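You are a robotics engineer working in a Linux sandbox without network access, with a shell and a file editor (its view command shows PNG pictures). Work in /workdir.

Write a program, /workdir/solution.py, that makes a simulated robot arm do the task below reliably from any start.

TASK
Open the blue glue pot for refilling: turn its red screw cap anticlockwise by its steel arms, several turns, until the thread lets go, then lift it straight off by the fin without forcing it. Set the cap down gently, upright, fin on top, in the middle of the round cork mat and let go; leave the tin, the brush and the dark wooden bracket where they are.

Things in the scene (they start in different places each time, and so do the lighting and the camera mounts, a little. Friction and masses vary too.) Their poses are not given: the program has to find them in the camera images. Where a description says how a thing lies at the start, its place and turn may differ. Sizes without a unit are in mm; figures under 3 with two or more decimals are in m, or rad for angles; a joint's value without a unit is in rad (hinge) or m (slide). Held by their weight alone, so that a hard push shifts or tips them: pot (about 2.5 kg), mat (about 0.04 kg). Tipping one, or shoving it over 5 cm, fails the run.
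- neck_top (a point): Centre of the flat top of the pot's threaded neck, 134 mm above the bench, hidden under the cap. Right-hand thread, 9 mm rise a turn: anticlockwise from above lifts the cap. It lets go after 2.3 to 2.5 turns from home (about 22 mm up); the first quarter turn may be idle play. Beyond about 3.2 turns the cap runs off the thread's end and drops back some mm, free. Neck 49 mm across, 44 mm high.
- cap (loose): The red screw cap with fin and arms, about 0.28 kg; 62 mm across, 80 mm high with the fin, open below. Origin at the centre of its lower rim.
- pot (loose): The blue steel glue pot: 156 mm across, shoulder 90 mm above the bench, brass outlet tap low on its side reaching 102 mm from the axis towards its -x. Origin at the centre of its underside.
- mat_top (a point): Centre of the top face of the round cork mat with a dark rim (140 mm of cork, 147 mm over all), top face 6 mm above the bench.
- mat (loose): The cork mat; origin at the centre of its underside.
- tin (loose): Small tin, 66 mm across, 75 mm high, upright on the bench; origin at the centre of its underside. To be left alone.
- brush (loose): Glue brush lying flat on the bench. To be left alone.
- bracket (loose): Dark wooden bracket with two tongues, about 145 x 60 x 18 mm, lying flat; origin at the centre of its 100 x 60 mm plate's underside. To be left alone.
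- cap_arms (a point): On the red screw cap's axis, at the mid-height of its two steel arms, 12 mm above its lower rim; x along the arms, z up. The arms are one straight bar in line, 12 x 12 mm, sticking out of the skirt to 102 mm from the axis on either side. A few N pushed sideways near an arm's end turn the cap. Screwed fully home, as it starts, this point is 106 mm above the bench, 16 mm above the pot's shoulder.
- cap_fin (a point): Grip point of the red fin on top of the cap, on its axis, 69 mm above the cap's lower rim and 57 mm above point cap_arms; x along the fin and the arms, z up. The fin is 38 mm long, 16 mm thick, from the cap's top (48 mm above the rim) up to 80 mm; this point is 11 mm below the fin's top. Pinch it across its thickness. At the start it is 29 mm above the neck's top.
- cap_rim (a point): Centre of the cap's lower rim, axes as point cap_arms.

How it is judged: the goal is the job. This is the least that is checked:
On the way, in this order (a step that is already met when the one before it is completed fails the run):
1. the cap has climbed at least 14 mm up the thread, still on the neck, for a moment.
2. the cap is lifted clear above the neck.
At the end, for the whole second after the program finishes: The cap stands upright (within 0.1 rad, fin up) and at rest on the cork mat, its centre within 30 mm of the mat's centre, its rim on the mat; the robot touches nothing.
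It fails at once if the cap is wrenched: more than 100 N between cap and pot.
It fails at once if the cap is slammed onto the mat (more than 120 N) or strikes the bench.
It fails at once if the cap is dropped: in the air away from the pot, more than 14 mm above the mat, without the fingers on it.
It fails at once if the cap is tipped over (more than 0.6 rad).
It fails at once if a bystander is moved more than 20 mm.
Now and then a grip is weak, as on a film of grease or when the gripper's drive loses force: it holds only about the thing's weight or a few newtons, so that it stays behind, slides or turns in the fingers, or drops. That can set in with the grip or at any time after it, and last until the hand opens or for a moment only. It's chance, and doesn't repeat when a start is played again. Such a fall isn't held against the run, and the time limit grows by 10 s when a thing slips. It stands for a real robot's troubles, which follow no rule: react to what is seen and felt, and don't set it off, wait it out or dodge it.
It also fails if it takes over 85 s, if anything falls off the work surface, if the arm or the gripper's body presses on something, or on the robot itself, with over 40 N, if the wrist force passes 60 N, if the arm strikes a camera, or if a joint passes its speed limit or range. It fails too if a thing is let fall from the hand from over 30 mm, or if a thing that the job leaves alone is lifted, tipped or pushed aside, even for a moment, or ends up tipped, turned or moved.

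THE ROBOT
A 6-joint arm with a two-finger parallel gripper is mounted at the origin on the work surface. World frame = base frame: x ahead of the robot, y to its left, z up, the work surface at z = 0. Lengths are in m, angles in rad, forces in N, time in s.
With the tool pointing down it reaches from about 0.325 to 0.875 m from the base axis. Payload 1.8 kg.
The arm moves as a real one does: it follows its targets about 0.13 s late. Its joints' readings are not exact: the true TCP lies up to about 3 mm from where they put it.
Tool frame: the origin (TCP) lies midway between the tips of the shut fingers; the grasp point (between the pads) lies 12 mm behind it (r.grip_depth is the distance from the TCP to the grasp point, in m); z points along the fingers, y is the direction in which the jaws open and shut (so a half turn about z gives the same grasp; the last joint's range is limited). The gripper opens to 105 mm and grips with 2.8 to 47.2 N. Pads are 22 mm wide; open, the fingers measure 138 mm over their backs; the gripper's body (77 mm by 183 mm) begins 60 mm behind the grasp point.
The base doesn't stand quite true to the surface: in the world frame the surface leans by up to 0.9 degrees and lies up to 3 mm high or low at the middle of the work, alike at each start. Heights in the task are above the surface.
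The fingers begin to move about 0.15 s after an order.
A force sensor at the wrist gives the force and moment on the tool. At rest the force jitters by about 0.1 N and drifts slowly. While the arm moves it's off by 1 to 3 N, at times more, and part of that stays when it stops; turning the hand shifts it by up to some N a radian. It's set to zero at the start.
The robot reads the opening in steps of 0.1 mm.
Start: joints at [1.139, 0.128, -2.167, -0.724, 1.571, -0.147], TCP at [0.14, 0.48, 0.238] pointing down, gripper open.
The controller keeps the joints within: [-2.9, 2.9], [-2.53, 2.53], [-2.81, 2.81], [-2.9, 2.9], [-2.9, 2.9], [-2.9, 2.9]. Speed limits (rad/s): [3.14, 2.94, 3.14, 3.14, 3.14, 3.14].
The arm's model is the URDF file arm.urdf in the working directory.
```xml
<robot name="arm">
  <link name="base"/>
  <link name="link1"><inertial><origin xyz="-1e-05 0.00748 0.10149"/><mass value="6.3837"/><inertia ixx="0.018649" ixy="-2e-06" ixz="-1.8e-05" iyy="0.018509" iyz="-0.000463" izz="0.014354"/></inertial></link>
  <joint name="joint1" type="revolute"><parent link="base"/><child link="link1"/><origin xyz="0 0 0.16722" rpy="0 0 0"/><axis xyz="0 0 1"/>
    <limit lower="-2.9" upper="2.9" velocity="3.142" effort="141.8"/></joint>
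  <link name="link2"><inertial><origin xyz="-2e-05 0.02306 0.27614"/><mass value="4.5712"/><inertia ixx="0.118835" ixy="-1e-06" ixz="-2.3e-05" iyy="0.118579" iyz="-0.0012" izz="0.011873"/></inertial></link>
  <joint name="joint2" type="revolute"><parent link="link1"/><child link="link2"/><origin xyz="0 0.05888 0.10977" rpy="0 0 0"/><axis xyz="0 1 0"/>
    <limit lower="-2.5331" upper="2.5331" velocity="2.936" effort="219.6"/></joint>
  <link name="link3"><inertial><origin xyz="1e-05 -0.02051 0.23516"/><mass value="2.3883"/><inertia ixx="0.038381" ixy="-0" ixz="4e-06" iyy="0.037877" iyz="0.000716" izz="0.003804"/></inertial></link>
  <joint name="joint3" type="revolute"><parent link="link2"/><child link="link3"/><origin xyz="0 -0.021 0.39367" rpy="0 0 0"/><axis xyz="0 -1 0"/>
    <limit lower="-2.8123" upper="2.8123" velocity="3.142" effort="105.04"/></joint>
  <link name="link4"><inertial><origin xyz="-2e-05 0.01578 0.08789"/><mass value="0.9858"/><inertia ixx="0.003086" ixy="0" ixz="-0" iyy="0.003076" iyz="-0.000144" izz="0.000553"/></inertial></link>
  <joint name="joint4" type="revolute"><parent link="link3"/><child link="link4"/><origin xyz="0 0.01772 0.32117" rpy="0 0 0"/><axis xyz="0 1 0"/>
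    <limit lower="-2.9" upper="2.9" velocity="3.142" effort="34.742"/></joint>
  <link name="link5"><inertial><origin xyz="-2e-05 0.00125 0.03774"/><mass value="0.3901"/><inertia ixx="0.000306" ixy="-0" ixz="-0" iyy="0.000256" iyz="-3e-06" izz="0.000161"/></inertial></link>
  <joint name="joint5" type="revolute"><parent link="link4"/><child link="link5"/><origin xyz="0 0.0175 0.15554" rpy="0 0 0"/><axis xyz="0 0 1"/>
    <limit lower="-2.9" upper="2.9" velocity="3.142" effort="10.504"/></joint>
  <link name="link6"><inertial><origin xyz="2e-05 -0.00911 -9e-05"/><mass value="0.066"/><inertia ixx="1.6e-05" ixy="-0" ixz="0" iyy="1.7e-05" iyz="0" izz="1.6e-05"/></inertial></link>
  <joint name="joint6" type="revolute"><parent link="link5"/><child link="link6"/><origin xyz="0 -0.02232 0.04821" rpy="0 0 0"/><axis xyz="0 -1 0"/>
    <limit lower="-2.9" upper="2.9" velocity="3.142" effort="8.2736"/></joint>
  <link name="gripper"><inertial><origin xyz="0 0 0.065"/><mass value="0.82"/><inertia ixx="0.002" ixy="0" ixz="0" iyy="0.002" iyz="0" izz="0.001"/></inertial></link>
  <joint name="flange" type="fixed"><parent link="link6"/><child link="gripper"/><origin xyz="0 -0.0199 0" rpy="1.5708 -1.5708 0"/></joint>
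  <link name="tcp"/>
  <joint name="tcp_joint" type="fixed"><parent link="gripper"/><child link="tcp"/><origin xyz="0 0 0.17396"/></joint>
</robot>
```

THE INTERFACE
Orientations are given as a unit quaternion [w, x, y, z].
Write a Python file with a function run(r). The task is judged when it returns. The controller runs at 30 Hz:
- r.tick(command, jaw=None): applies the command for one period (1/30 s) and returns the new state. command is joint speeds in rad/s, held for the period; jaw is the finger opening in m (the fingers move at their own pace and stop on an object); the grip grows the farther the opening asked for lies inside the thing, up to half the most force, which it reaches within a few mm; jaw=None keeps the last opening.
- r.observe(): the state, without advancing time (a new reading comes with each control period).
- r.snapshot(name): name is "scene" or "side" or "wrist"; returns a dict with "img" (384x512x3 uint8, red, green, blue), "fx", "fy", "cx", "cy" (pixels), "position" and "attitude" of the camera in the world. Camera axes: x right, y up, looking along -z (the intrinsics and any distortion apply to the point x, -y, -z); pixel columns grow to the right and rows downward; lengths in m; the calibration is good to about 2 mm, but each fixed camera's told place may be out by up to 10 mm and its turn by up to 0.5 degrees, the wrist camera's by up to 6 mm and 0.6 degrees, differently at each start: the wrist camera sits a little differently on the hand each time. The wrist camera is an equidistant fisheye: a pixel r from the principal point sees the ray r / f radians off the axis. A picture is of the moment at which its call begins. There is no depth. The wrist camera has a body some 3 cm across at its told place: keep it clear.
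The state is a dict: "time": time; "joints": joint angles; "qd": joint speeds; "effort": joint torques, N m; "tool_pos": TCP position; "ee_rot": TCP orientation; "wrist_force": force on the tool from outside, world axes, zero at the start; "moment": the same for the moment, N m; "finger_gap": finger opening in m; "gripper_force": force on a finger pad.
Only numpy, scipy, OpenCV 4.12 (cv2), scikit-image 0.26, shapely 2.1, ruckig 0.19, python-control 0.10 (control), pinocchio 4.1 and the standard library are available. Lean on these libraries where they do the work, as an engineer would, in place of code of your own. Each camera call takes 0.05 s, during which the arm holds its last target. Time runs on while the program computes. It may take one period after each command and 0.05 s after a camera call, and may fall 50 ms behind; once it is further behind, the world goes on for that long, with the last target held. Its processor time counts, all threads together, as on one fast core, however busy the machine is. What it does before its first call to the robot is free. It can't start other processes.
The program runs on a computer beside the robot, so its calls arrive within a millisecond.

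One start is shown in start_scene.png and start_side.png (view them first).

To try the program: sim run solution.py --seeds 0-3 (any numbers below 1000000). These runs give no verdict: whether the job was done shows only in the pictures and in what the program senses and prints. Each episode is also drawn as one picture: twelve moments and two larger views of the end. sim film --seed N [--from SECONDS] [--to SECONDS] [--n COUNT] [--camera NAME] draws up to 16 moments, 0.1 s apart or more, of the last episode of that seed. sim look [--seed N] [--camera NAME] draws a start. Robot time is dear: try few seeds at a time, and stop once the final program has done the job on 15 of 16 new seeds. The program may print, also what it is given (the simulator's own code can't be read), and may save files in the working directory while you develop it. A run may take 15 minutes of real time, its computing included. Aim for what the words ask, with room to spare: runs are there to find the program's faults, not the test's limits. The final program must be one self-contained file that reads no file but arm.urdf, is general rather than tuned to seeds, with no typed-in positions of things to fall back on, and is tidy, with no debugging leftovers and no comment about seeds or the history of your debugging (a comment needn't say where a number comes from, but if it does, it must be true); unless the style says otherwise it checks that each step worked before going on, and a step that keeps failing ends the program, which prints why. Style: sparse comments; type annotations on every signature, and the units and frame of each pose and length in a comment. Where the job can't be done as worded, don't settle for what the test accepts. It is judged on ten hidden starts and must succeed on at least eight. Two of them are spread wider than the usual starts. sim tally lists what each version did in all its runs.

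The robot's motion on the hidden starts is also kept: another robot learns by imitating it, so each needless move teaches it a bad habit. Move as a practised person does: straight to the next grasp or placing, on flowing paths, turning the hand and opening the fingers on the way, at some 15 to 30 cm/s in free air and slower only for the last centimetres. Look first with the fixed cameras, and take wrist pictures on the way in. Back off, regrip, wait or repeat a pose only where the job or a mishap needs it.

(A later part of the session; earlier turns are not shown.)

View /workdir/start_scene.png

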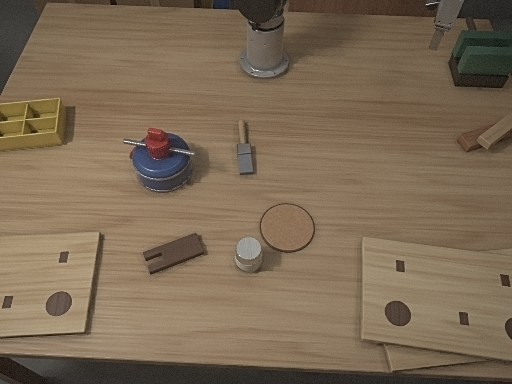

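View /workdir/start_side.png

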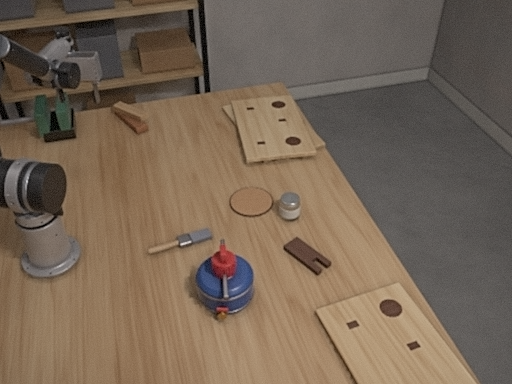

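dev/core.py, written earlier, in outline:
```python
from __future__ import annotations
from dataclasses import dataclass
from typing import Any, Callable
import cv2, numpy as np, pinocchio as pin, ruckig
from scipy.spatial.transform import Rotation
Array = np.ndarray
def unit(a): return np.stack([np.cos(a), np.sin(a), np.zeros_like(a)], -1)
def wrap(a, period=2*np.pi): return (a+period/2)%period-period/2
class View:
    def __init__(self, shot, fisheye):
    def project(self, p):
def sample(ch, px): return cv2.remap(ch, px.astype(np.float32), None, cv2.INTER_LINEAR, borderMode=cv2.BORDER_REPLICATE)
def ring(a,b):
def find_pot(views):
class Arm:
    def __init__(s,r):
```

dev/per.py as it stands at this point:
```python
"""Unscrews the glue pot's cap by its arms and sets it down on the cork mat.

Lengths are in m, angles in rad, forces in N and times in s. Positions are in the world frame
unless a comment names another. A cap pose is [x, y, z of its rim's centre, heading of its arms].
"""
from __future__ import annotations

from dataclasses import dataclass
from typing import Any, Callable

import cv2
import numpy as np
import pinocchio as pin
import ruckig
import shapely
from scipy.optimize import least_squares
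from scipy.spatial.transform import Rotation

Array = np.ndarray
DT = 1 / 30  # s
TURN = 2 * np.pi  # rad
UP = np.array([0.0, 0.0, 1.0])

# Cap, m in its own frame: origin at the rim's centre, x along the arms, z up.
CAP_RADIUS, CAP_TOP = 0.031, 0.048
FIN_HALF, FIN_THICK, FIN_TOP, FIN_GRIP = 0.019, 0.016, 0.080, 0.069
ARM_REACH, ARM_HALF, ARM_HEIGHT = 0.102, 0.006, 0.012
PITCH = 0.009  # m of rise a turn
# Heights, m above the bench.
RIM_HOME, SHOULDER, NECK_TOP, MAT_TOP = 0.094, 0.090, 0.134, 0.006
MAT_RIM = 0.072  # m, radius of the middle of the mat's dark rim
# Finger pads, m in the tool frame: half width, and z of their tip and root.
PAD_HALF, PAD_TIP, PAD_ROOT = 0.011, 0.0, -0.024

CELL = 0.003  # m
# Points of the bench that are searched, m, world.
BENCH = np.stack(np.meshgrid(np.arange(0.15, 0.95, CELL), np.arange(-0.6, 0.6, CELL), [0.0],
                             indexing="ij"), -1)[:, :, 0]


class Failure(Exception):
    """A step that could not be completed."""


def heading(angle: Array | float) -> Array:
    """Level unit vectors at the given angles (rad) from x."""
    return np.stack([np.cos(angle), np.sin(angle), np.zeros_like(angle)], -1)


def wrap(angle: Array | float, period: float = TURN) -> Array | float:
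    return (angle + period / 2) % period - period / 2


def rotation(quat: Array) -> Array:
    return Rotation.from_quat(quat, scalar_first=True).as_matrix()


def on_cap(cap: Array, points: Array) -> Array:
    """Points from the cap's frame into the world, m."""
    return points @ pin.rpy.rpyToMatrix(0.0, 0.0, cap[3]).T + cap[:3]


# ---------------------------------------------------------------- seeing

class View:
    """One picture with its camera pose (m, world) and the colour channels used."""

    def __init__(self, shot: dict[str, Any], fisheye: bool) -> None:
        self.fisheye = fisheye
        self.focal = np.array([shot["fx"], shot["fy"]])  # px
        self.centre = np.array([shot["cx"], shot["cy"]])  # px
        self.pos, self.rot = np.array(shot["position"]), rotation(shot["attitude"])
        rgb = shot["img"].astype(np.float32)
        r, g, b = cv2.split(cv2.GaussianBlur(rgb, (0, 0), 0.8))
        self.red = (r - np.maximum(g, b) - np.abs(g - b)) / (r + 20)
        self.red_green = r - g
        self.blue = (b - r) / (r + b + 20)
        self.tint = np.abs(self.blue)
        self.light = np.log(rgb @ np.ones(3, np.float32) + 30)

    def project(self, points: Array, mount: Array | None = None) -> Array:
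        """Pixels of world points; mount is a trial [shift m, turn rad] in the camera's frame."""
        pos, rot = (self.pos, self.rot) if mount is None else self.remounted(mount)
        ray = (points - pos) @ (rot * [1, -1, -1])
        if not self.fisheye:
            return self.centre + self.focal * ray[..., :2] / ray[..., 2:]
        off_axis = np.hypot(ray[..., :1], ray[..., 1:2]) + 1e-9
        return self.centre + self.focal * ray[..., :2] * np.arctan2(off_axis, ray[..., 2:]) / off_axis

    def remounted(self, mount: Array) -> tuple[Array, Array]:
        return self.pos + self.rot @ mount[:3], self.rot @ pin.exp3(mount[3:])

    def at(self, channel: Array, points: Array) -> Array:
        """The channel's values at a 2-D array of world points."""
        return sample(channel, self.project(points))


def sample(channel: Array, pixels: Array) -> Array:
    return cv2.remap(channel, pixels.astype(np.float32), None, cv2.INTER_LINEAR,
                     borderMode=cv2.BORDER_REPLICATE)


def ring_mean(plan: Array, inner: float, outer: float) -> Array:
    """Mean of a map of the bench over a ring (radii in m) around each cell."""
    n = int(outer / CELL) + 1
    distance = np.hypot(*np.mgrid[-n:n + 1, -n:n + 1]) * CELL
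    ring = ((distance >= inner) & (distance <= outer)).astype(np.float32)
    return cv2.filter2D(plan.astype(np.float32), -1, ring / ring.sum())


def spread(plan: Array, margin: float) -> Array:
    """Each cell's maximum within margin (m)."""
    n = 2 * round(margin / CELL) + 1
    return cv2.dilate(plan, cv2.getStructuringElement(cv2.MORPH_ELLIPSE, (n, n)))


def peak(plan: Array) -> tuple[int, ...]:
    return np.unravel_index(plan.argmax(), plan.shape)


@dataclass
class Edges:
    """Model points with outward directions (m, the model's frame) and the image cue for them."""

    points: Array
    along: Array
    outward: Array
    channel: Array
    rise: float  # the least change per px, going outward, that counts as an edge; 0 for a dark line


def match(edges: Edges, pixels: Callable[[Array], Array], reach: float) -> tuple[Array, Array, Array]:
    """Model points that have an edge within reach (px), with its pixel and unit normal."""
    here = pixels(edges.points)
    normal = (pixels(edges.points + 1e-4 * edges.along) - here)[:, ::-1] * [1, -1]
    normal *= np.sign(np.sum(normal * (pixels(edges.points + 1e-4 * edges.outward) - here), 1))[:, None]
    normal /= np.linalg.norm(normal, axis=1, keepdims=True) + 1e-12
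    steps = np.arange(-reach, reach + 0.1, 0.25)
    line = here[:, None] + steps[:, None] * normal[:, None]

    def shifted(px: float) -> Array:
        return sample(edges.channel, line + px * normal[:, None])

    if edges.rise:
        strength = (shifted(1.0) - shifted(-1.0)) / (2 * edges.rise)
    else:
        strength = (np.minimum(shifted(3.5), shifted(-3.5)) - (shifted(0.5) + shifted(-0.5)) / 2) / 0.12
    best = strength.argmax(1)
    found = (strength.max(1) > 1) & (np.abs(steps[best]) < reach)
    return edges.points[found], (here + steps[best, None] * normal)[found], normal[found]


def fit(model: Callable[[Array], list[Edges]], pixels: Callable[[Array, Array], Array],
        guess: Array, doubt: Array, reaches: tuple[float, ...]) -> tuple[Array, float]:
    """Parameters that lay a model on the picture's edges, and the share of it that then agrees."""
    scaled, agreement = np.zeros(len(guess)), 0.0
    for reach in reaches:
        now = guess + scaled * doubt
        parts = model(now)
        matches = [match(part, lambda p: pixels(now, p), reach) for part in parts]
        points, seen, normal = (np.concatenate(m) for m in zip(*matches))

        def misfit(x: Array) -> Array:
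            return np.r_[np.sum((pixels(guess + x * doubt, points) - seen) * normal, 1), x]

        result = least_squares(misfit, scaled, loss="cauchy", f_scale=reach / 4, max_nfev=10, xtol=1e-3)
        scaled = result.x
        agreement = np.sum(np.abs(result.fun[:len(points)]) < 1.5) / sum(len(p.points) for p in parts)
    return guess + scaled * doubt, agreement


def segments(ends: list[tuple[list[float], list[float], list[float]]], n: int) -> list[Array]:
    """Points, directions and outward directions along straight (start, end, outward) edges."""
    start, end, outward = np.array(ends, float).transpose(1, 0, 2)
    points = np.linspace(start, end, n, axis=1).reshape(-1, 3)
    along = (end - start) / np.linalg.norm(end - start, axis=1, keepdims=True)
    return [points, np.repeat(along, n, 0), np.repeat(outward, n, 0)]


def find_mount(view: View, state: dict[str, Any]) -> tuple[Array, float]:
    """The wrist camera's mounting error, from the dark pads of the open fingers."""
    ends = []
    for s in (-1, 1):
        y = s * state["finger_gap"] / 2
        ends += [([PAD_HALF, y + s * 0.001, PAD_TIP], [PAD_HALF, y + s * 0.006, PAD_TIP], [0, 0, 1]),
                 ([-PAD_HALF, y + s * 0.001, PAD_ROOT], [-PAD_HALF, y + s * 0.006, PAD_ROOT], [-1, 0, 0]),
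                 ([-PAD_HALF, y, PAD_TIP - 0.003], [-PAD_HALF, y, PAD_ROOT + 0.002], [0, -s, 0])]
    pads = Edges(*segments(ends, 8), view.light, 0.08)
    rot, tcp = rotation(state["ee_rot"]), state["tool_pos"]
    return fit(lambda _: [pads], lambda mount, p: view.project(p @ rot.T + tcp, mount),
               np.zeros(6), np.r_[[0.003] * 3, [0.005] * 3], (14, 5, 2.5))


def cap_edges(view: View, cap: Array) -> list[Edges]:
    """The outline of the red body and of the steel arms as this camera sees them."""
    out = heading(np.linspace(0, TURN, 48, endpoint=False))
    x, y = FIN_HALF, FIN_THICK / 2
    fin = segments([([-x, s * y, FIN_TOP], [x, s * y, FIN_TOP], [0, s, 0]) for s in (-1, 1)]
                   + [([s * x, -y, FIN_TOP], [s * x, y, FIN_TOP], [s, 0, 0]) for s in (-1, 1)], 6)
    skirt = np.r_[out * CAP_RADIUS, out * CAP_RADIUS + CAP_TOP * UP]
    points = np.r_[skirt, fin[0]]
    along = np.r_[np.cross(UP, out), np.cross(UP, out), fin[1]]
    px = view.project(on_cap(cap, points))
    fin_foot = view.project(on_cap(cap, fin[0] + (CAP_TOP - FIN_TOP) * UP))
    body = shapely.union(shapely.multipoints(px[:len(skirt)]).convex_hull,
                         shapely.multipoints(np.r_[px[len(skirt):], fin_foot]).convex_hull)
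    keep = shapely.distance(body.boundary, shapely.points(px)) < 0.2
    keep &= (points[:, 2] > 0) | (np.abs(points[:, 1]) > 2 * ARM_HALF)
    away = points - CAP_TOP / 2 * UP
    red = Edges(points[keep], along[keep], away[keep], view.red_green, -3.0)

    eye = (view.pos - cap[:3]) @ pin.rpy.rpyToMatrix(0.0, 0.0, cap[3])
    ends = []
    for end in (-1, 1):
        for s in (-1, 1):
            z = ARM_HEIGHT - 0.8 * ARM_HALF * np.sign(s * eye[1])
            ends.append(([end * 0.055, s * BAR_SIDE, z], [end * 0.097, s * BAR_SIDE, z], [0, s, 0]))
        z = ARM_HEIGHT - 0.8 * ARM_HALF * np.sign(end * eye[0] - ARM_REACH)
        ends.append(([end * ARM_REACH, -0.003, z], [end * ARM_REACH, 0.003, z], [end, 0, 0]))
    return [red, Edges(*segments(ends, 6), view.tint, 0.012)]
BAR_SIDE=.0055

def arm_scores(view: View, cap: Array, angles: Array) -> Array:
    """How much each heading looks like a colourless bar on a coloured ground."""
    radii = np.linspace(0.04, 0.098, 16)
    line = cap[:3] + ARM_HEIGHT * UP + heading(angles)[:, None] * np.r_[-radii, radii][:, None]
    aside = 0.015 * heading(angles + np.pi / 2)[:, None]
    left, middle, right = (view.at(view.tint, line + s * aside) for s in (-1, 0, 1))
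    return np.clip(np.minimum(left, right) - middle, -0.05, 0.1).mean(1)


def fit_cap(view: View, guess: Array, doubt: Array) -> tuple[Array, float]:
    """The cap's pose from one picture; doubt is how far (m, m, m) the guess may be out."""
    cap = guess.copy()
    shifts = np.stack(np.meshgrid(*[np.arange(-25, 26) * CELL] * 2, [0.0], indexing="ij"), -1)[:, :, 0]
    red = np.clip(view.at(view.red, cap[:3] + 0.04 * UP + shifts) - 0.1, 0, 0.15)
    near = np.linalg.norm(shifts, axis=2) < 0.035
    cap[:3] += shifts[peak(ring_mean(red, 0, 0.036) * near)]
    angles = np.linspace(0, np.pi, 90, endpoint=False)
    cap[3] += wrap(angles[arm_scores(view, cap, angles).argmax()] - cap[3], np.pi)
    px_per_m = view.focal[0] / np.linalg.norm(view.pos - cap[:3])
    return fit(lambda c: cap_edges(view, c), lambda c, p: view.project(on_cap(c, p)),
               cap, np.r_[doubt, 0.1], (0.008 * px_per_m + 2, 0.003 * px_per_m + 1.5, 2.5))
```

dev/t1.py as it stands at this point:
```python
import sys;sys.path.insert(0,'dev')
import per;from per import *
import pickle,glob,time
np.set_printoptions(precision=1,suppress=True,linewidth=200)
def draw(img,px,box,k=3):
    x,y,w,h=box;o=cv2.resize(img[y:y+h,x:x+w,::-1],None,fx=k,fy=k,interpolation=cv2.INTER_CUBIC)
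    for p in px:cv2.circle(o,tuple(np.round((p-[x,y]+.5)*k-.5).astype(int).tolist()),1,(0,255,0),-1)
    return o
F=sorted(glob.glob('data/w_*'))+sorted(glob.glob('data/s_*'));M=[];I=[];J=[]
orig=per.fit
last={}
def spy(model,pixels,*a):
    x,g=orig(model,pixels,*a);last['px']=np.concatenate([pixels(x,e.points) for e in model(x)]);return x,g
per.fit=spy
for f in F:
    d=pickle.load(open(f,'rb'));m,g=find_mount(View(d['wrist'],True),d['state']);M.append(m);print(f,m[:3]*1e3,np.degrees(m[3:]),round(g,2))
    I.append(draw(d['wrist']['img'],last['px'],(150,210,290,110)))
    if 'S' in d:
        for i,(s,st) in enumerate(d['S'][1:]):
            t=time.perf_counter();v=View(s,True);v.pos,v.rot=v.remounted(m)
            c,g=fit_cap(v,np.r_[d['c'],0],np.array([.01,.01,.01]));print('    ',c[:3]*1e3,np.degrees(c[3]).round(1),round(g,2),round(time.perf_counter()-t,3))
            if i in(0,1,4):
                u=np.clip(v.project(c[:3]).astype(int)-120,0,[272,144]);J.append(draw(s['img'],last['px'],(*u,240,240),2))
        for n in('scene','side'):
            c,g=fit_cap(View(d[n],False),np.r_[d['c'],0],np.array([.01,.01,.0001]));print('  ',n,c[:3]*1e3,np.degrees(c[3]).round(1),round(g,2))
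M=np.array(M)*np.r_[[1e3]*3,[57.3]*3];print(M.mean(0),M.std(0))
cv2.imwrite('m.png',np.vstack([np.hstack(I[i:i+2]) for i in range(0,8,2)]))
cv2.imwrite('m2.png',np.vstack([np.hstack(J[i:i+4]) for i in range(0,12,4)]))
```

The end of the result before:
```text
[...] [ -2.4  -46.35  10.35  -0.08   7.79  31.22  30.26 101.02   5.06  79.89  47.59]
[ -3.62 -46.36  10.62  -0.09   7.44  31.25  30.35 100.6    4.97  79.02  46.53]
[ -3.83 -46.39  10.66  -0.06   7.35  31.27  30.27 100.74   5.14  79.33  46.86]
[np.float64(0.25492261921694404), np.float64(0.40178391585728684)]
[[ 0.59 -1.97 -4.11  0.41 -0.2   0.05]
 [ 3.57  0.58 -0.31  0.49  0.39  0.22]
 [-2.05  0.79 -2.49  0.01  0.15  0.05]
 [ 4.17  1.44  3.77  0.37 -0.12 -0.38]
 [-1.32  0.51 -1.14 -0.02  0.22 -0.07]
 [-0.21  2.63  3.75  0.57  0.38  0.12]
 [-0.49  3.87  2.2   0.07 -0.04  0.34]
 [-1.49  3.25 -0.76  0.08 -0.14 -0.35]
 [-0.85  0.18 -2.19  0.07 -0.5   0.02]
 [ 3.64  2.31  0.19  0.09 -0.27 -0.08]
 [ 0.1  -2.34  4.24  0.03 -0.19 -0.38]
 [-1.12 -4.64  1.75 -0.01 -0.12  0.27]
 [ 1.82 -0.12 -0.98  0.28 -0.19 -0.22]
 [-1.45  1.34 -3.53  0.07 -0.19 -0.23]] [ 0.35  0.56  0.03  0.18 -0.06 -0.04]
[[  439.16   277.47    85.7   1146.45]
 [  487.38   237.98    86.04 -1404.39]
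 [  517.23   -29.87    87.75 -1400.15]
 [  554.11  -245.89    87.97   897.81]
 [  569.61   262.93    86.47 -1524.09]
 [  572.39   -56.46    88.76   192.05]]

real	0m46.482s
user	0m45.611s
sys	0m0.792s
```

```bash
cd /workdir; python3 - <<'E'
s=open('dev/per.py').read()
s=s.replace("PAD_HALF, PAD_TIP, PAD_ROOT = 0.011, 0.0, -0.024","PAD_HALF, PAD_TIP, PAD_ROOT = 0.0103, -0.0025, -0.0464")
a=s.index("def find_mount");b=s.index("def cap_edges")
s=s[:a]+'''def find_mount(view: View, state: dict[str, Any]) -> tuple[Array, float]:
    """The wrist camera's mounting error, from the dark pads of the open fingers."""
    ends, x = [], PAD_HALF
    for s in (-1, 1):
        y = s * state["finger_gap"] / 2
        ends += [([x, y + s * 0.001, PAD_TIP], [x, y + s * 0.007, PAD_TIP], [0, 0, 1]),
                 ([-x, y + s * 0.001, PAD_ROOT], [-x, y + s * 0.006, PAD_ROOT], [-1, 0, 0]),
                 ([-x, y, PAD_TIP - 0.003], [-x, y, PAD_TIP - 0.020], [0, -s, 0]),
                 ([-x, y, PAD_ROOT + 0.020], [-x, y, PAD_ROOT + 0.003], [0, -s, 0])]
    pads = Edges(*segments(ends, 8), view.grey, 4.0)

    def pixels(mount: Array, points: Array) -> Array:
        return view.project(points @ rotation(state["ee_rot"]).T + state["tool_pos"], mount)

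    def contrast(mount: Array) -> float:
        outside, inside = (pixels(mount, pads.points + s * 0.003 * pads.outward) for s in (1, -1))
        light = sample(view.light, np.stack([outside, inside]))
        return np.clip(light[0] - light[1], 0, 0.6).sum()

    shifts = np.arange(-4, 5) * 0.002
    guess = max((np.array([u, v, 0, 0, 0, 0]) for u in shifts for v in shifts), key=contrast)
    return fit(lambda _: [pads], pixels, guess, np.r_[[0.003] * 3, [0.005] * 3], (7, 4, 2.5))


'''+s[b:]
s=s.replace("""        self.light = np.log(rgb @ np.ones(3, np.float32) + 30)""","""        self.grey = cv2.cvtColor(rgb, cv2.COLOR_RGB2GRAY)
        self.light = np.log(self.grey + 10)""")
s=s.replace("BAR_SIDE=.0055","BAR_SIDE=.0052")
open('dev/per.py','w').write(s)
E
OMP_NUM_THREADS=1 python3 dev/t1.py
cat > dev/probe.py <<'E'
import pickle,sys
sys.path.insert(0,'dev')
import core;from per import *
def run(r):
    d={n:r.snapshot(n) for n in("scene","side","wrist")};d['state']=r.observe()
    m,_=find_mount(View(d['wrist'],True),d['state'])
    c=core.find_pot([core.View(d[n],False) for n in('scene','side')]);a=core.Arm(r);print(c,m)
    def mv(p,T,jaw=None):
        p0=a.pose.copy();n=int(T*30)
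        for i in range(1,n+1):
            u=i/n;s=u*u*(3-2*u);a.go(p0+(p-p0)*s,jaw)
    def hold(n):
        for i in range(n):a.go(a.pose)
    az=np.arctan2(c[1],c[0]);mv(np.r_[c[:2]-.03*heading(az)[:2],.21,az,0],2.4,0.);hold(8)
    v=View(r.snapshot('wrist'),True);v.pos,v.rot=v.remounted(m);cap,g=fit_cap(v,np.r_[c,0],np.array([.01]*3));print(cap,g)
    def touch(xy,z):
        mv(np.r_[xy,z,az,0],1.2);hold(8);f0=a.st['wrist_force'].copy();k=0
        for i in range(120):
            a.go(a.pose-[0,0,.0003,0,0]);f=a.st['wrist_force']-f0
            if f[2]>1.5:
                print('touch',a.pose[2].round(4),a.st['tool_pos'].round(4),f.round(1));k+=1
                if k>3 or f[2]>12:break
        mv(np.r_[xy,.2,az,0],.6)
    touch(cap[:2],.18)
    xy=cap[:2]+.055*heading(cap[3]+np.pi/2)[:2];xy=cap[:2]+[0,.13];mv(np.r_[xy,.2,az,0],1)
E
sim run dev/probe.py --seeds 8-9
```

```text
data/w_0.440_0.274.pkl [ 0.4  0.1 -3.7] [-0.3 -0.2  0.1] 0.98
     [439.2 275.4  81.6] 66.0 0.87 0.033
     [438.5 276.3  83. ] 65.8 0.89 0.03
     [438.2 277.   83.7] 65.8 0.82 0.03
     [437.8 277.3  84.5] 65.4 0.85 0.029
     [437.6 277.4  84.5] 65.5 0.86 0.031
   scene [457.3 273.8  94. ] 65.2 0.88
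   side [425.1 271.1  94. ] 63.9 0.74
data/w_0.500_0.226.pkl [ 2.1  2.2 -0.2] [-0.  -0.   0.5] 1.0
     [488.2 235.2  82.4] -80.3 0.86 0.026
     [486.9 236.9  83.6] -80.0 0.94 0.033
     [486.3 236.8  83.1] -79.9 0.82 0.047
     [485.8 237.5  84.1] -80.2 0.85 0.043
     [485.3 237.7  83.7] -80.1 0.82 0.029
   scene [507.9 229.8  94. ] -79.2 0.68
   side [486.1 208.8  94. ] -74.4 0.67
data/w_0.516_-0.030.pkl [-2.6  1.7 -2.2] [-0.2  0.   0.2] 1.0
     [517.6 -35.3  81.4] -79.9 0.87 0.026
     [517.1 -30.8  85. ] -79.5 0.79 0.027
     [516.8 -30.3  85.5] -79.8 0.86 0.027
     [516.4 -29.7  85.7] -80.2 0.85 0.026
     [516.1 -29.6  85.5] -79.6 0.8 0.029
   scene [519.6 -29.3  94. ] -83.2 0.75
   side [511.5 -29.4  94. ] -80.8 0.98
data/w_0.556_-0.238.pkl [3.8 3.  4.3] [-0.  -0.2 -0.2] 1.0
     [ 553.  -250.    82.6] 50.8 0.73 0.032
     [ 553.4 -246.8   85. ] 51.8 0.87 0.026
     [ 553.4 -246.2   85.9] 51.7 0.9 0.028
     [ 553.3 -245.1   85.5] 51.8 0.87 0.029
     [ 553.3 -244.8   85.3] 51.7 0.86 0.033
   scene [ 560.  -237.7   94. ] 50.2 0.78
   side [ 551.5 -234.1   94. ] -27.8 0.31
data/w_0.564_0.266.pkl [-2.2  2.2 -1.3] [-0.6 -0.   0. ] 1.0
     [571.1 258.9  81.1] -87.7 0.84 0.029
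     [569.2 261.4  83.7] -86.7 0.85 0.03
     [568.8 261.7  83.5] -86.5 0.79 0.031
     [567.8 262.2  83.8] -87.4 0.79 0.03
     [567.7 262.5  84.3] -86.6 0.78 0.029
   scene [569.1 266.2  94. ] -87.5 0.8
   side [558.6 264.7  94. ] -88.5 0.78
data/w_0.572_-0.062.pkl [-1.5  4.6  3.6] [-0.1  0.   0.2] 0.98
     [571.1 -62.8  82.9] 10.9 0.8 0.028
     [570.9 -57.   86. ] 10.9 0.87 0.027
     [570.9 -56.9  86.1] 11.6 0.75 0.031
     [570.4 -55.9  86. ] 10.9 0.79 0.03
     [569.8 -54.9  85.5] 10.9 0.82 0.027
   scene [571.3 -63.2  94. ] 11.5 0.8
   side [572.6 -50.2  94. ] -5.2 0.58
data/s_1799223811.046.pkl [-0.9  4.6  2.5] [-0.1 -0.   0.4] 1.0
data/s_1799223811.157.pkl [-2.5  3.9 -0.4] [ 0.  -0.4 -0.3] 1.0
data/s_1799223811.260.pkl [-1.7  0.5 -2.2] [ 0.1 -0.7  0.1] 0.98
data/s_1799223811.281.pkl [4.1 2.9 0.4] [ 0.  -0.1 -0.2] 1.0
data/s_1799223814.546.pkl [ 0.5 -1.9  4.6] [ 0.  -0.  -0.4] 1.0
data/s_1799223814.963.pkl [-1.6 -4.   1.9] [-0.1 -0.1  0.3] 1.0
data/s_1799223816.607.pkl [ 2.1  0.6 -0.6] [ 0.1 -0.  -0.2] 1.0
data/s_1799223817.288.pkl [-2.1  1.9 -3.4] [-0.  -0.3 -0.2] 1.0
[-0.1  1.6  0.2 -0.1 -0.1  0. ] [2.3 2.3 2.7 0.2 0.2 0.3]
seed 8: ran (8.95 s, 0.08 s of it while the program computed)
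  peaks (forces smoothed over 0.04 s; joint_speed as a share of its limit): {'wrist_N': 12.65, 'joint_speed': 0.18}
  printed:
    [0.5   0.226 0.094] [ 2.06924265e-03  2.23713910e-03 -2.41658426e-04 -3.64711174e-04
     -7.11536677e-05  7.95606280e-03]
    [ 0.48566162  0.23757148  0.08350384 -1.40411077] 0.9069767441860465
    touch 0.1662 [0.4865 0.2379 0.1685] [-1.2 -0.6  4.1]
    touch 0.1659 [0.4868 0.238  0.1685] [-1.3 -0.9  4.7]
    touch 0.1656 [0.487  0.2381 0.1684] [-1.8 -1.   6.6]
    touch 0.1653 [0.4872 0.2381 0.1684] [-3.  -1.8  8.3]
seed 9: ran (8.92 s, 0.12 s of it while the program computed)
  peaks (forces smoothed over 0.04 s; joint_speed as a share of its limit): {'wrist_N': 9.97, 'joint_speed': 0.18}
  printed:
    [0.564 0.266 0.094] [-0.00218068  0.00215657 -0.00131622 -0.00964457 -0.00041943  0.00058273]
    [ 0.56794623  0.26225364  0.08353943 -1.50721577] 0.7951807228915663
    touch 0.1668 [0.5687 0.2623 0.169 ] [-0.7 -0.9  2.3]
    touch 0.1665 [0.5689 0.2624 0.1689] [-1.8 -1.1  4.5]
    touch 0.1662 [0.5691 0.2625 0.1689] [-1.7 -0.8  4.8]
    touch 0.1659 [0.5693 0.2625 0.1689] [-1.8 -0.9  5.8]
seed 8 drawn, picture: /workdir/pics/film_16_8.png
seed 9 drawn, picture: /workdir/pics/film_16_9.png
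2 run
```

```bash
cd /workdir; python3 - <<'E'
s=open('dev/per.py').read()
s=s[:s.index("def cap_edges")]
s=s.replace("from scipy.optimize import least_squares","from scipy.optimize import least_squares, lsq_linear")
s=s.replace("# Finger pads,","""# The cap's outline as pictures show it, m in its own frame; sized so that heights agree with touch.
SEEN_RIM, SEEN_LID, SEEN_REACH, SEEN_ARM = 0.0300, 0.0307, 0.0999, 0.0051
# Finger pads,""").replace("CAP_RADIUS, CAP_TOP = 0.031, 0.048","CAP_TOP = 0.048")
s+='''def cap_edges(view: View, cap: Array) -> list[Edges]:
    """The outline of the red body and of the steel arms as this camera sees them."""
    out = heading(np.linspace(0, TURN, 48, endpoint=False))
    x, y = FIN_HALF, FIN_THICK / 2
    fin, fin_along, _ = segments(
        [([-x, s * y, FIN_TOP], [x, s * y, FIN_TOP], [0, s, 0]) for s in (-1, 1)]
        + [([s * x, -y, FIN_TOP], [s * x, y, FIN_TOP], [s, 0, 0]) for s in (-1, 1)], 6)
    skirt = np.r_[out * SEEN_RIM, out * SEEN_LID + CAP_TOP * UP]
    points, along = np.r_[skirt, fin], np.r_[np.cross(UP, out), np.cross(UP, out), fin_along]
    hulls = [shapely.multipoints(view.project(on_cap(cap, solid))).convex_hull
             for solid in (skirt, np.r_[fin, fin + (CAP_TOP - FIN_TOP) * UP])]
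    pixels = shapely.points(view.project(on_cap(cap, points)))
    keep = shapely.distance(shapely.union(*hulls).boundary, pixels) < 0.2
    keep &= (points[:, 2] > 0) | (np.abs(points[:, 1]) > 2 * ARM_HALF)
    red = Edges(points[keep], along[keep], points[keep] - CAP_TOP / 2 * UP, view.red_green, -3.0)

    eye = (view.pos - cap[:3]) @ pin.rpy.rpyToMatrix(0.0, 0.0, cap[3])  # m, cap frame
    ends = []
    for end in (-1, 1):
        for s in (-1, 1):
            z = ARM_HEIGHT - SEEN_ARM * np.sign(s * eye[1])
            ends.append(([end * 0.055, s * SEEN_ARM, z], [end * 0.095, s * SEEN_ARM, z], [0, s, 0]))
        z = ARM_HEIGHT - SEEN_ARM * np.sign(end * eye[0] - ARM_REACH)
        ends.append(([end * SEEN_REACH, -0.003, z], [end * SEEN_REACH, 0.003, z], [end, 0, 0]))
    return [red, Edges(*segments(ends, 6), view.tint, 0.012)]


def arm_heading(view: View, rim: Array) -> float:
    """The heading (rad, to a half turn) that looks most like a colourless bar on a coloured ground."""
    angles, radii = np.linspace(0, np.pi, 90, endpoint=False), np.linspace(0.04, 0.098, 16)
    line = rim + ARM_HEIGHT * UP + heading(angles)[:, None] * np.r_[-radii, radii][:, None]
    aside = 0.015 * heading(angles + np.pi / 2)[:, None]
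    left, middle, right = (view.at(view.tint, line + s * aside) for s in (-1, 0, 1))
    return angles[np.clip(np.minimum(left, right) - middle, -0.05, 0.1).mean(1).argmax()]


def fit_cap(view: View, guess: Array, height_doubt: float) -> tuple[Array, float]:
    """The upright cap's pose near a guess, and the share of its outline that agrees."""
    cap = guess.copy()
    shifts = patch(0.075)
    red = np.clip(view.at(view.red, cap[:3] + 0.04 * UP + shifts) - 0.1, 0, 0.15)
    cap[:3] += shifts[peak(ring_mean(red, 0, 0.036) * (np.linalg.norm(shifts, axis=2) < 0.035))]
    px_per_m = view.focal[0] / np.linalg.norm(view.pos - cap[:3])

    def pixels(pose: Array, points: Array) -> Array:
        return view.project(on_cap(pose, points))

    doubt = np.array([0.01, 0.01, height_doubt, 0.1])
    cap[3] = arm_heading(view, cap[:3])
    cap, _ = fit(lambda c: cap_edges(view, c)[:1], pixels, cap, doubt * [1, 1, 0.3, 0.1], (0.008 * px_per_m + 2,))
    cap[3] = guess[3] + wrap(arm_heading(view, cap[:3]) - guess[3], np.pi)
    return fit(lambda c: cap_edges(view, c), pixels, cap, doubt, (0.005 * px_per_m + 2, 4.0, 2.5))


def fit_mat(view: View, guess: Array, height_doubt: float) -> tuple[Array, float]:
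    """The centre of the mat's top near a guess, and the share of its rim that agrees."""
    out = heading(np.linspace(0, TURN, 64, endpoint=False))
    rim = Edges(out * MAT_RIM, np.cross(UP, out), out, view.light, 0)
    shifts = patch(0.11)
    ring = ring_score(view, guess + shifts) * (np.linalg.norm(shifts, axis=2) < 0.03)
    return fit(lambda _: [rim], lambda mat, p: view.project(mat + p), guess + shifts[peak(ring)],
               np.array([0.01, 0.01, height_doubt]), (5.0, 2.5))


def ring_score(view: View, plane: Array) -> Array:
    """How much each point of a level grid looks like the middle of the mat's thin dark rim."""
    line = cv2.morphologyEx(view.at(view.light, plane), cv2.MORPH_BLACKHAT, np.ones((5, 5), np.uint8))
    line = np.minimum(line, 0.3)
    return ring_mean(line, MAT_RIM - CELL, MAT_RIM + CELL) - ring_mean(line, 0.03, 0.064)


def find_pot(views: list[View]) -> Array:
    """The pose of the cap on the pot, from the fixed cameras: red, with blue around it."""
    score = np.ones(BENCH.shape[:2])
    for view in views:
        red = ring_mean(np.clip(view.at(view.red, BENCH + (RIM_HOME + 0.036) * UP), 0, 0.4), 0, 0.034)
        blue = ring_mean(view.at(view.blue, BENCH + SHOULDER * UP) > -0.03, 0.04, 0.07)
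        score *= red * spread(blue, 0.012)
    fits = [fit_cap(view, np.r_[BENCH[peak(score)] + RIM_HOME * UP, 0], 1e-4) for view in views]
    best, agreement = max(fits, key=lambda f: f[1])
    if agreement < 0.4:
        raise Failure("the fixed cameras do not show the pot's cap")
    return np.r_[np.mean([cap[:3] for cap, _ in fits], 0), best[3]]


def find_mat(views: list[View], pot: Array) -> tuple[Array, Array]:
    """The centre of the mat's top, and how cluttered its surroundings are along each of HEADINGS."""
    score = sum(spread(ring_score(view, BENCH + MAT_TOP * UP), 0.012) for view in views)
    score *= np.linalg.norm(BENCH[..., :2] - pot[:2], axis=2) > 0.13
    fits = [fit_mat(view, BENCH[peak(score)] + MAT_TOP * UP, 1e-4) for view in views]
    mat, agreement = max(fits, key=lambda f: f[1])
    if agreement < 0.4:
        raise Failure("the fixed cameras do not show the mat")
    around = patch(0.16)
    distance = np.linalg.norm(around, axis=2)
    clutter = np.minimum(*[oddness(view, (centre if share > 0.4 else mat) + around)
                           for view, (centre, share) in zip(views, fits)]) * (distance > 0.088)
    clutter[np.linalg.norm((mat + around - pot[:3])[..., :2], axis=2) < 0.105] = 1
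    cells = around[(clutter > 0) & (distance < 0.16)]
    along, across = (np.abs(cells @ heading(HEADINGS + a).T) for a in (0, np.pi / 2))
    gap = np.hypot(np.maximum(along - ARM_REACH, 0), across)  # m from each cell to the arms
    return mat, clutter[(clutter > 0) & (distance < 0.16)] @ np.clip(1 - gap / 0.045, 0, 1) ** 2


def oddness(view: View, plane: Array) -> Array:
    """From 0 to 1, how unlike bare bench a level grid looks, by its colour and its edges."""
    red, blue, light = (view.at(channel, plane) for channel in (view.red, view.blue, view.light))
    edge = cv2.morphologyEx(cv2.GaussianBlur(light, (0, 0), 1), cv2.MORPH_GRADIENT, np.ones((3, 3), np.uint8))
    odd = np.max([np.abs(red - np.median(red)) / 0.04, np.abs(blue - np.median(blue)) / 0.06, edge / 0.1], 0)
    return spread(np.clip(odd - 1, 0, 1), CELL)
'''
s=s.replace('''def ring_mean(''','''def patch(half: float) -> Array:
    """A level square grid of offsets, m, reaching about half to each side."""
    steps = np.arange(-round(half / CELL), round(half / CELL) + 1) * CELL
    return np.stack(np.meshgrid(steps, steps, [0.0], indexing="ij"), -1)[:, :, 0]


def ring_mean(''')
s=s.replace('''

class Failure''','''HEADINGS = np.linspace(0, np.pi, 36, endpoint=False)  # rad, candidates for the arms on the mat


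class Failure''',1)
open('dev/per2.py','w').write(s)
E
sed -i 's/import per;from per import/import per2 as per;from per2 import/; s/np.array(\[.01,.01,.01\])/.01/; s/np.array(\[.01,.01,.0001\])/1e-4/' dev/t1.py
export OMP_NUM_THREADS=1; python3 dev/t1.py | grep -v s_17
cat > dev/t4.py <<'E'
import sys;sys.path.insert(0,'dev')
from per2 import *
import pickle,glob,time
np.set_printoptions(precision=1,suppress=True,linewidth=200);I=[]
for f in sorted(glob.glob('data/[sw]_*')):
    d=pickle.load(open(f,'rb'));t=time.perf_counter();V=[View(d[n],False) for n in('scene','side')]
    c=find_pot(V);t1=time.perf_counter();m,cl=find_mat(V,c);print(c[:3]*1e3,round(c[3]*57.3),m*1e3,[(round(fit_cap(v,c,1e-4)[1],2),round(fit_mat(v,m,1e-4)[1],2)) for v in V],round(t1-t,3),round(time.perf_counter()-t1,3),cl[::3])
    im=cv2.resize(sample(d['scene']['img'],V[0].project(m+patch(.2)))[...,::-1],None,fx=3,fy=3)
    for a,k in zip(HEADINGS,cl):
        for s in(-1,1):cv2.circle(im,(int(202+s*102*np.sin(a)),int(202+s*102*np.cos(a))),3,(0,int(max(0,255-k*40)),int(min(255,k*40))),-1)
    I.append(im)
I.append(I[0]*0);cv2.imwrite('m.png',np.vstack([np.hstack(I[i:i+5]) for i in(0,5,10)]))
E
python3 dev/t4.py
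```

View /workdir/m.png

```text
data/w_0.440_0.274.pkl [ 0.4  0.1 -3.7] [-0.3 -0.2  0.1] 0.98
     [438.4 278.   85.5] 65.9 0.78 0.086
     [438.2 278.1  86.9] 66.0 0.88 0.083
     [438.7 278.3  87.6] 65.8 0.84 0.079
     [439.3 277.9  88.3] 65.5 0.88 0.078
     [439.4 277.8  88.2] 65.8 0.8 0.076
   scene [457.9 273.3  94. ] 65.4 0.87
   side [425.2 272.2  94. ] 64.3 0.76
data/w_0.500_0.226.pkl [ 2.1  2.2 -0.2] [-0.  -0.   0.5] 1.0
     [487.7 237.7  86.1] -80.4 0.8 0.073
     [487.1 238.6  87.5] -80.1 0.93 0.091
     [487.6 237.8  87.5] -80.4 0.9 0.048
     [487.6 237.7  88.1] -80.3 0.83 0.048
     [487.3 237.7  87.9] -80.2 0.84 0.046
   scene [508.6 230.2  94. ] -78.9 0.76
   side [487.  210.3  94. ] -80.8 0.64
data/w_0.516_-0.030.pkl [-2.6  1.7 -2.2] [-0.2  0.   0.2] 1.0
     [518.  -31.7  85.7] -79.8 0.85 0.05
     [517.9 -28.9  89.4] -79.6 0.81 0.067
     [518.1 -29.3  89.9] -79.9 0.89 0.061
     [518.  -30.2  90. ] -80.1 0.88 0.059
     [517.9 -30.3  89.9] -79.9 0.81 0.059
   scene [521.1 -29.2  94. ] -81.1 0.92
   side [511.6 -30.3  94. ] -81.0 0.98
data/w_0.556_-0.238.pkl [3.8 3.  4.3] [-0.  -0.2 -0.2] 1.0
     [ 554.2 -247.    86.2] 50.8 0.78 0.06
     [ 554.8 -245.3   89.3] 51.7 0.88 0.056
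     [ 554.9 -245.7   89.9] 51.8 0.9 0.06
     [ 554.7 -246.1   90. ] 51.8 0.86 0.065
     [ 554.7 -246.    90.1] 51.6 0.83 0.062
   scene [ 560.6 -237.6   94. ] 50.6 0.85
   side [ 551.2 -234.2   94. ] -38.4 0.32
data/w_0.564_0.266.pkl [-2.2  2.2 -1.3] [-0.6 -0.   0. ] 1.0
     [570.1 261.5  84.7] -87.7 0.76 0.076
     [568.9 263.4  87.8] -86.8 0.87 0.074
     [569.4 263.1  87.9] -86.6 0.81 0.051
     [569.7 262.8  88.4] -87.1 0.84 0.042
     [569.6 262.9  88.7] -87.0 0.84 0.046
   scene [569.6 266.9  94. ] -87.6 0.81
   side [558.6 264.4  94. ] -88.6 0.77
data/w_0.572_-0.062.pkl [-1.5  4.6  3.6] [-0.1  0.   0.2] 0.98
     [571.8 -59.5  87.1] 11.0 0.76 0.054
     [571.9 -55.5  90.3] 10.8 0.88 0.06
     [572.3 -56.5  90.1] 11.8 0.78 0.072
     [572.  -56.6  89.7] 10.8 0.8 0.063
     [571.6 -55.8  89.5] 11.1 0.86 0.058
   scene [570.5 -63.3  94. ] 11.7 0.83
   side [572.7 -51.2  94. ] 16.5 0.69
[-0.1  1.6  0.2 -0.1 -0.1  0. ] [2.3 2.3 2.7 0.2 0.2 0.3]
[565.1  77.5  94. ] 29 [ 624.2 -115.7    6. ] [(np.float64(0.75), np.float64(1.0)), (np.float64(0.74), np.float64(0.64))] 0.317 0.385 [ 0.   1.1  8.1 11.4  0.7 10.7 63.5 77.3 55.9 26.  14.3  1.5]
[576.4 195.4  94. ] -3 [ 518.2 -232.8    6. ] [(np.float64(0.86), np.float64(0.94)), (np.float64(0.71), np.float64(0.7))] 0.277 0.278 [0.  0.  0.  0.  0.  0.  0.  0.  0.  0.  0.1 0. ]
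[391.  193.2  94. ] 32 [ 409.1 -146.1    6. ] [(np.float64(0.74), np.float64(0.95)), (np.float64(0.79), np.float64(0.64))] 0.225 0.311 [ 0.   0.   0.   0.   8.  41.3 56.2 63.1 57.3 21.3  0.6  0. ]
[ 467.  -270.5   94. ] -19 [545.5 114.1   6. ] [(np.float64(0.82), np.float64(0.95)), (np.float64(0.8), np.float64(0.67))] 0.233 0.305 [ 0.   0.   0.7 16.  12.2  0.1  0.   0.   0.   0.   0.   0. ]
[ 492.9 -258.1   94. ] 28 [591.8 281.3   6. ] [(np.float64(0.87), np.float64(0.89)), (np.float64(0.84), np.float64(0.67))] 0.23 0.292 [57.4 53.5 41.9 11.   0.1  0.   0.   0.   0.   0.   0.  11.5]
[587.7 -98.8  94. ] -81 [541.  119.2   6. ] [(np.float64(0.89), np.float64(1.0)), (np.float64(0.95), np.float64(0.66))] 0.275 0.283 [ 0.   0.4 23.1 75.4 52.9  7.5 14.2 16.7  4.8  0.   0.   0. ]
[563.2 209.   94. ] 76 [ 448.  -259.7    6. ] [(np.float64(0.9), np.float64(1.0)), (np.float64(0.75), np.float64(0.8))] 0.218 0.268 [0. 0. 0. 0. 0. 0. 0. 0. 0. 0. 0. 0.]
[626.1  81.1  94. ] -39 [ 597.9 -211.5    6. ] [(np.float64(0.83), np.float64(0.8)), (np.float64(0.94), np.float64(0.77))] 0.213 0.282 [0. 0. 0. 0. 0. 0. 0. 0. 0. 0. 0. 0.]
[441.3 273.   94. ] 65 [ 594.6 -271.1    6. ] [(np.float64(0.91), np.float64(1.0)), (np.float64(0.75), np.float64(0.97))] 0.223 0.283 [ 2.8 22.  43.6 45.2 12.8  0.   0.   0.   0.   0.   0.   0. ]
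[497.8 219.8  94. ] -79 [ 599.7 -256.8    6. ] [(np.float64(0.79), np.float64(0.97)), (np.float64(0.64), np.float64(0.78))] 0.24 0.299 [ 1.6 10.5 17.2 12.3  2.8  0.   0.   0.   0.   0.   0.   0. ]
[516.4 -29.7  94. ] -81 [496.9 212.    6. ] [(np.float64(0.91), np.float64(0.89)), (np.float64(0.98), np.float64(0.41))] 0.24 0.305 [ 0.   0.7 17.3 29.6  4.9  0.3  2.1  0.4  0.   0.   0.   0. ]
[ 555.9 -235.8   94. ] 50 [491.9 103.5   6. ] [(np.float64(0.85), np.float64(0.97)), (np.float64(0.3), np.float64(0.64))] 0.213 0.273 [ 0.   0.   0.   0.1  8.2 21.6 32.4 15.8  0.3  0.   0.   0. ]
[564.1 265.4  94. ] -88 [ 516.4 -114.1    6. ] [(np.float64(0.81), np.float64(1.0)), (np.float64(0.77), np.float64(0.73))] 0.218 0.282 [0.  0.  0.  0.  0.  0.  0.1 2.9 1.5 0.  0.  0. ]
[571.4 -57.3  94. ] 12 [489.9 112.9   6. ] [(np.float64(0.83), np.float64(0.94)), (np.float64(0.71), np.float64(0.53))] 0.223 0.317 [  0.    0.    0.    0.    6.9  14.2  57.9 108.1 115.5  83.   19.1   0.1]
```

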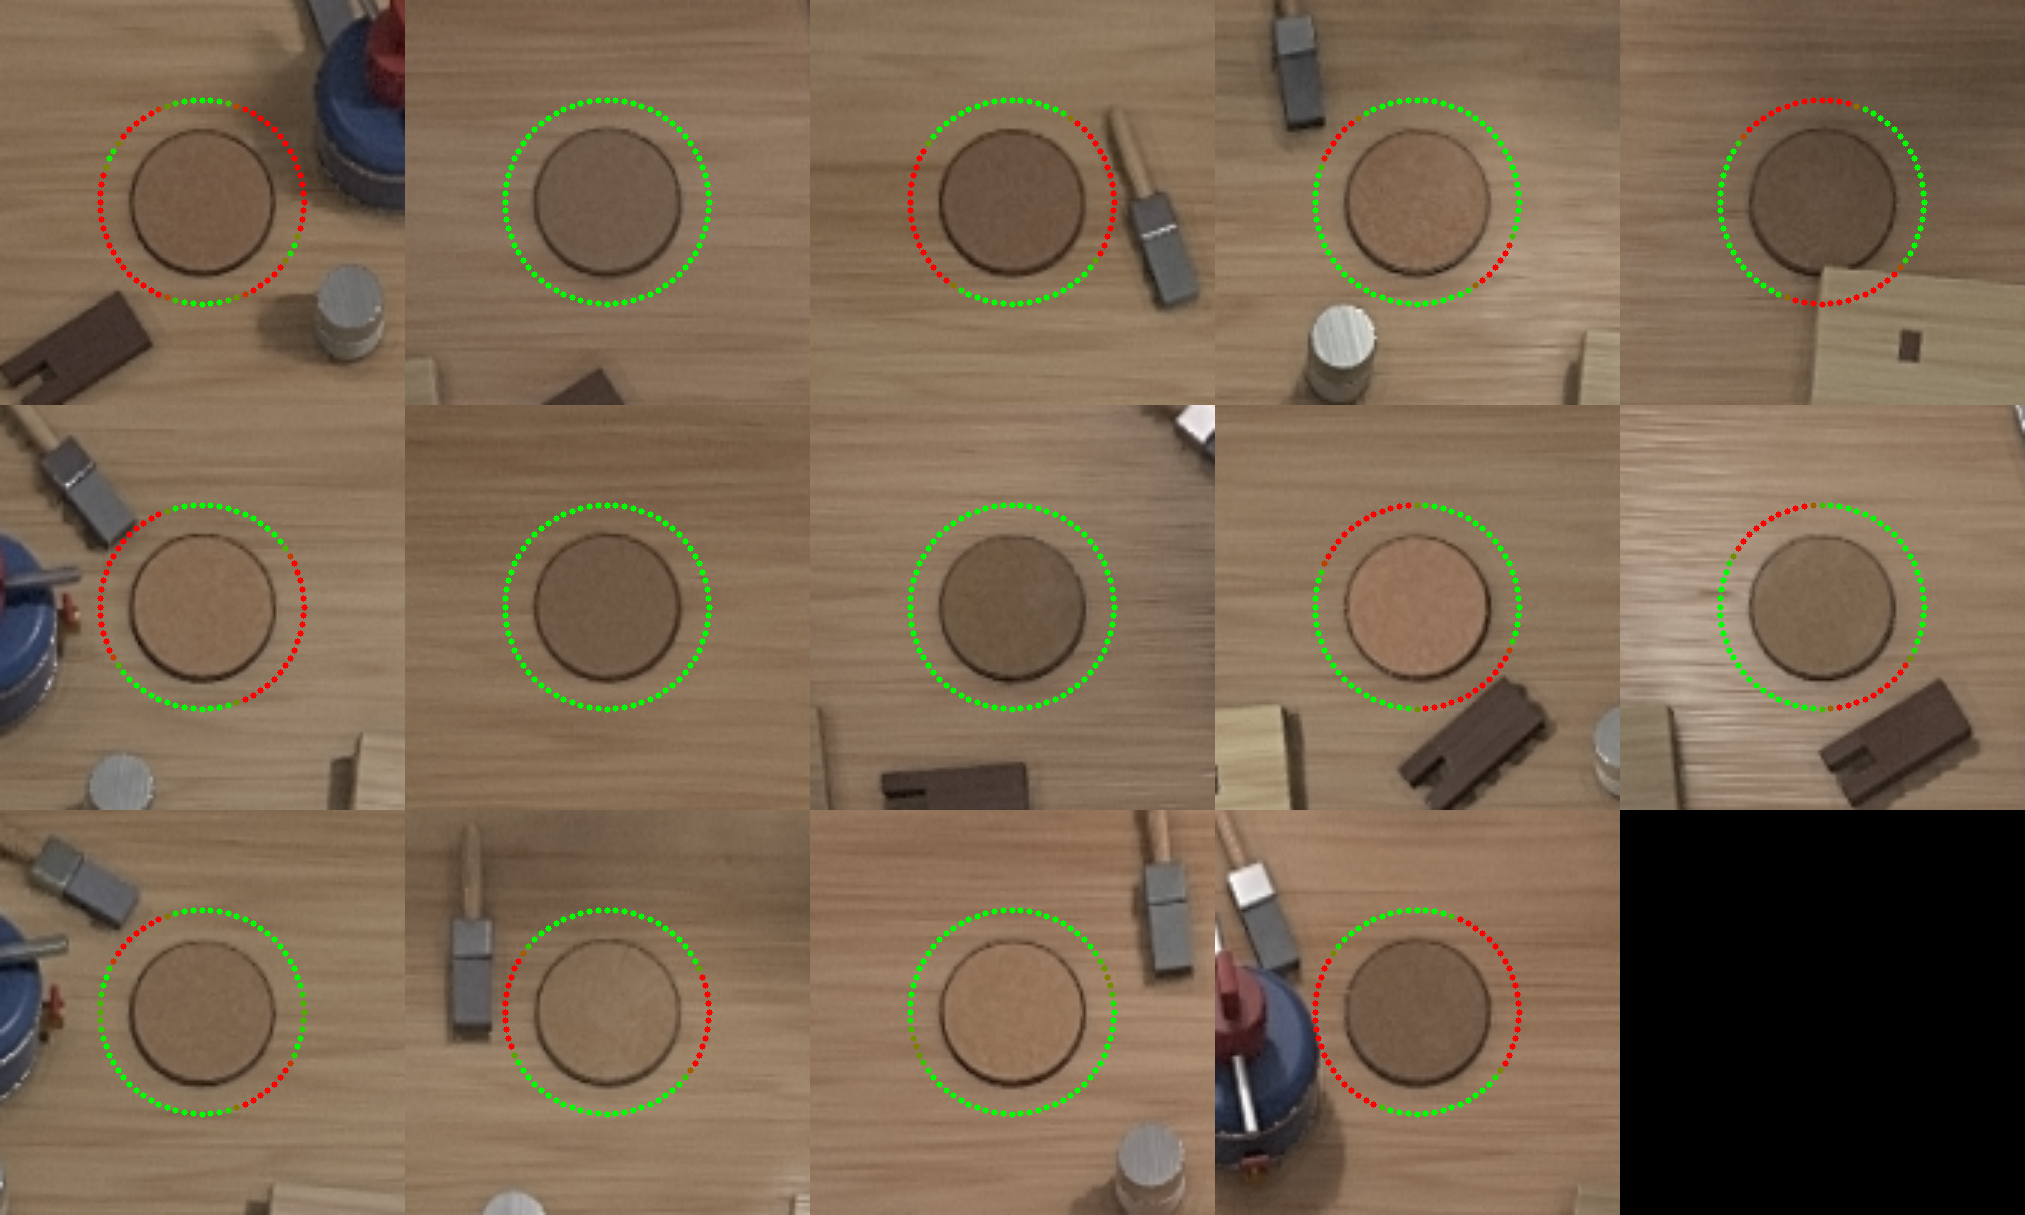

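```bash
cd /workdir; export OMP_NUM_THREADS=1; cat > dev/t5.py <<'E'
import sys;sys.path.insert(0,'dev')
from per2 import *
import pickle,glob,time,cProfile,pstats
cv2.setNumThreads(0)
D=[pickle.load(open(f,'rb')) for f in sorted(glob.glob('data/w_*'))]
def a():
  for d in D:
    V=[View(d[n],False) for n in('scene','side')];c=find_pot(V);m,cl=find_mat(V,c);find_mount(View(d['wrist'],True),d['state'])
def b():
  for d in D: fit_cap(View(d['S'][2][0],True),np.r_[d['c'],0],.01)
for f in(a,b):
    p=cProfile.Profile();p.runcall(f);pstats.Stats(p).sort_stats('cumtime').print_stats(18)
E
python3 dev/t5.py | cut -c1-150 | grep -v '^$'; uptime
```

```text
         342112 function calls (341408 primitive calls) in 3.217 seconds
   Ordered by: cumulative time
   List reduced from 305 to 18 due to restriction <18>
   ncalls  tottime  percall  cumtime  percall filename:lineno(function)
        1    0.002    0.002    3.219    3.219 /workdir/dev/t5.py:6(a)
       84    0.009    0.000    1.724    0.021 /workdir/dev/per2.py:113(ring_mean)
       84    1.702    0.020    1.702    0.020 {filter2D}
        6    0.040    0.007    1.541    0.257 /workdir/dev/per2.py:285(find_pot)
        6    0.017    0.003    1.212    0.202 /workdir/dev/per2.py:299(find_mat)
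       24    0.004    0.000    0.992    0.041 /workdir/dev/per2.py:278(ring_score)
       96    0.001    0.000    0.882    0.009 {built-in method builtins.sum}
       18    0.014    0.001    0.880    0.049 /workdir/dev/per2.py:301(<genexpr>)
       42    0.004    0.000    0.762    0.018 /workdir/dev/per2.py:163(fit)
       12    0.002    0.000    0.523    0.044 /workdir/dev/per2.py:250(fit_cap)
     4041    0.345    0.000    0.362    0.000 /workdir/dev/per2.py:85(project)
        6    0.000    0.000    0.339    0.057 /workdir/dev/per2.py:190(find_mount)
      168    0.004    0.000    0.304    0.002 /workdir/dev/per2.py:97(at)
         93907 function calls (93676 primitive calls) in 0.314 seconds
   Ordered by: cumulative time
   List reduced from 256 to 18 due to restriction <18>
   ncalls  tottime  percall  cumtime  percall filename:lineno(function)
        1    0.000    0.000    0.314    0.314 /workdir/dev/t5.py:9(b)
        6    0.001    0.000    0.283    0.047 /workdir/dev/per2.py:250(fit_cap)
       12    0.001    0.000    0.238    0.020 /workdir/dev/per2.py:163(fit)
      682    0.006    0.000    0.061    0.000 /workdir/dev/per2.py:173(misfit)
       24    0.004    0.000    0.042    0.002 /workdir/dev/per2.py:214(cap_edges)
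      922    0.038    0.000    0.038    0.000 /workdir/dev/per2.py:85(project)
 08:37:59 up 18 min,  0 users,  load average: 0.32, 0.57, 0.46
```

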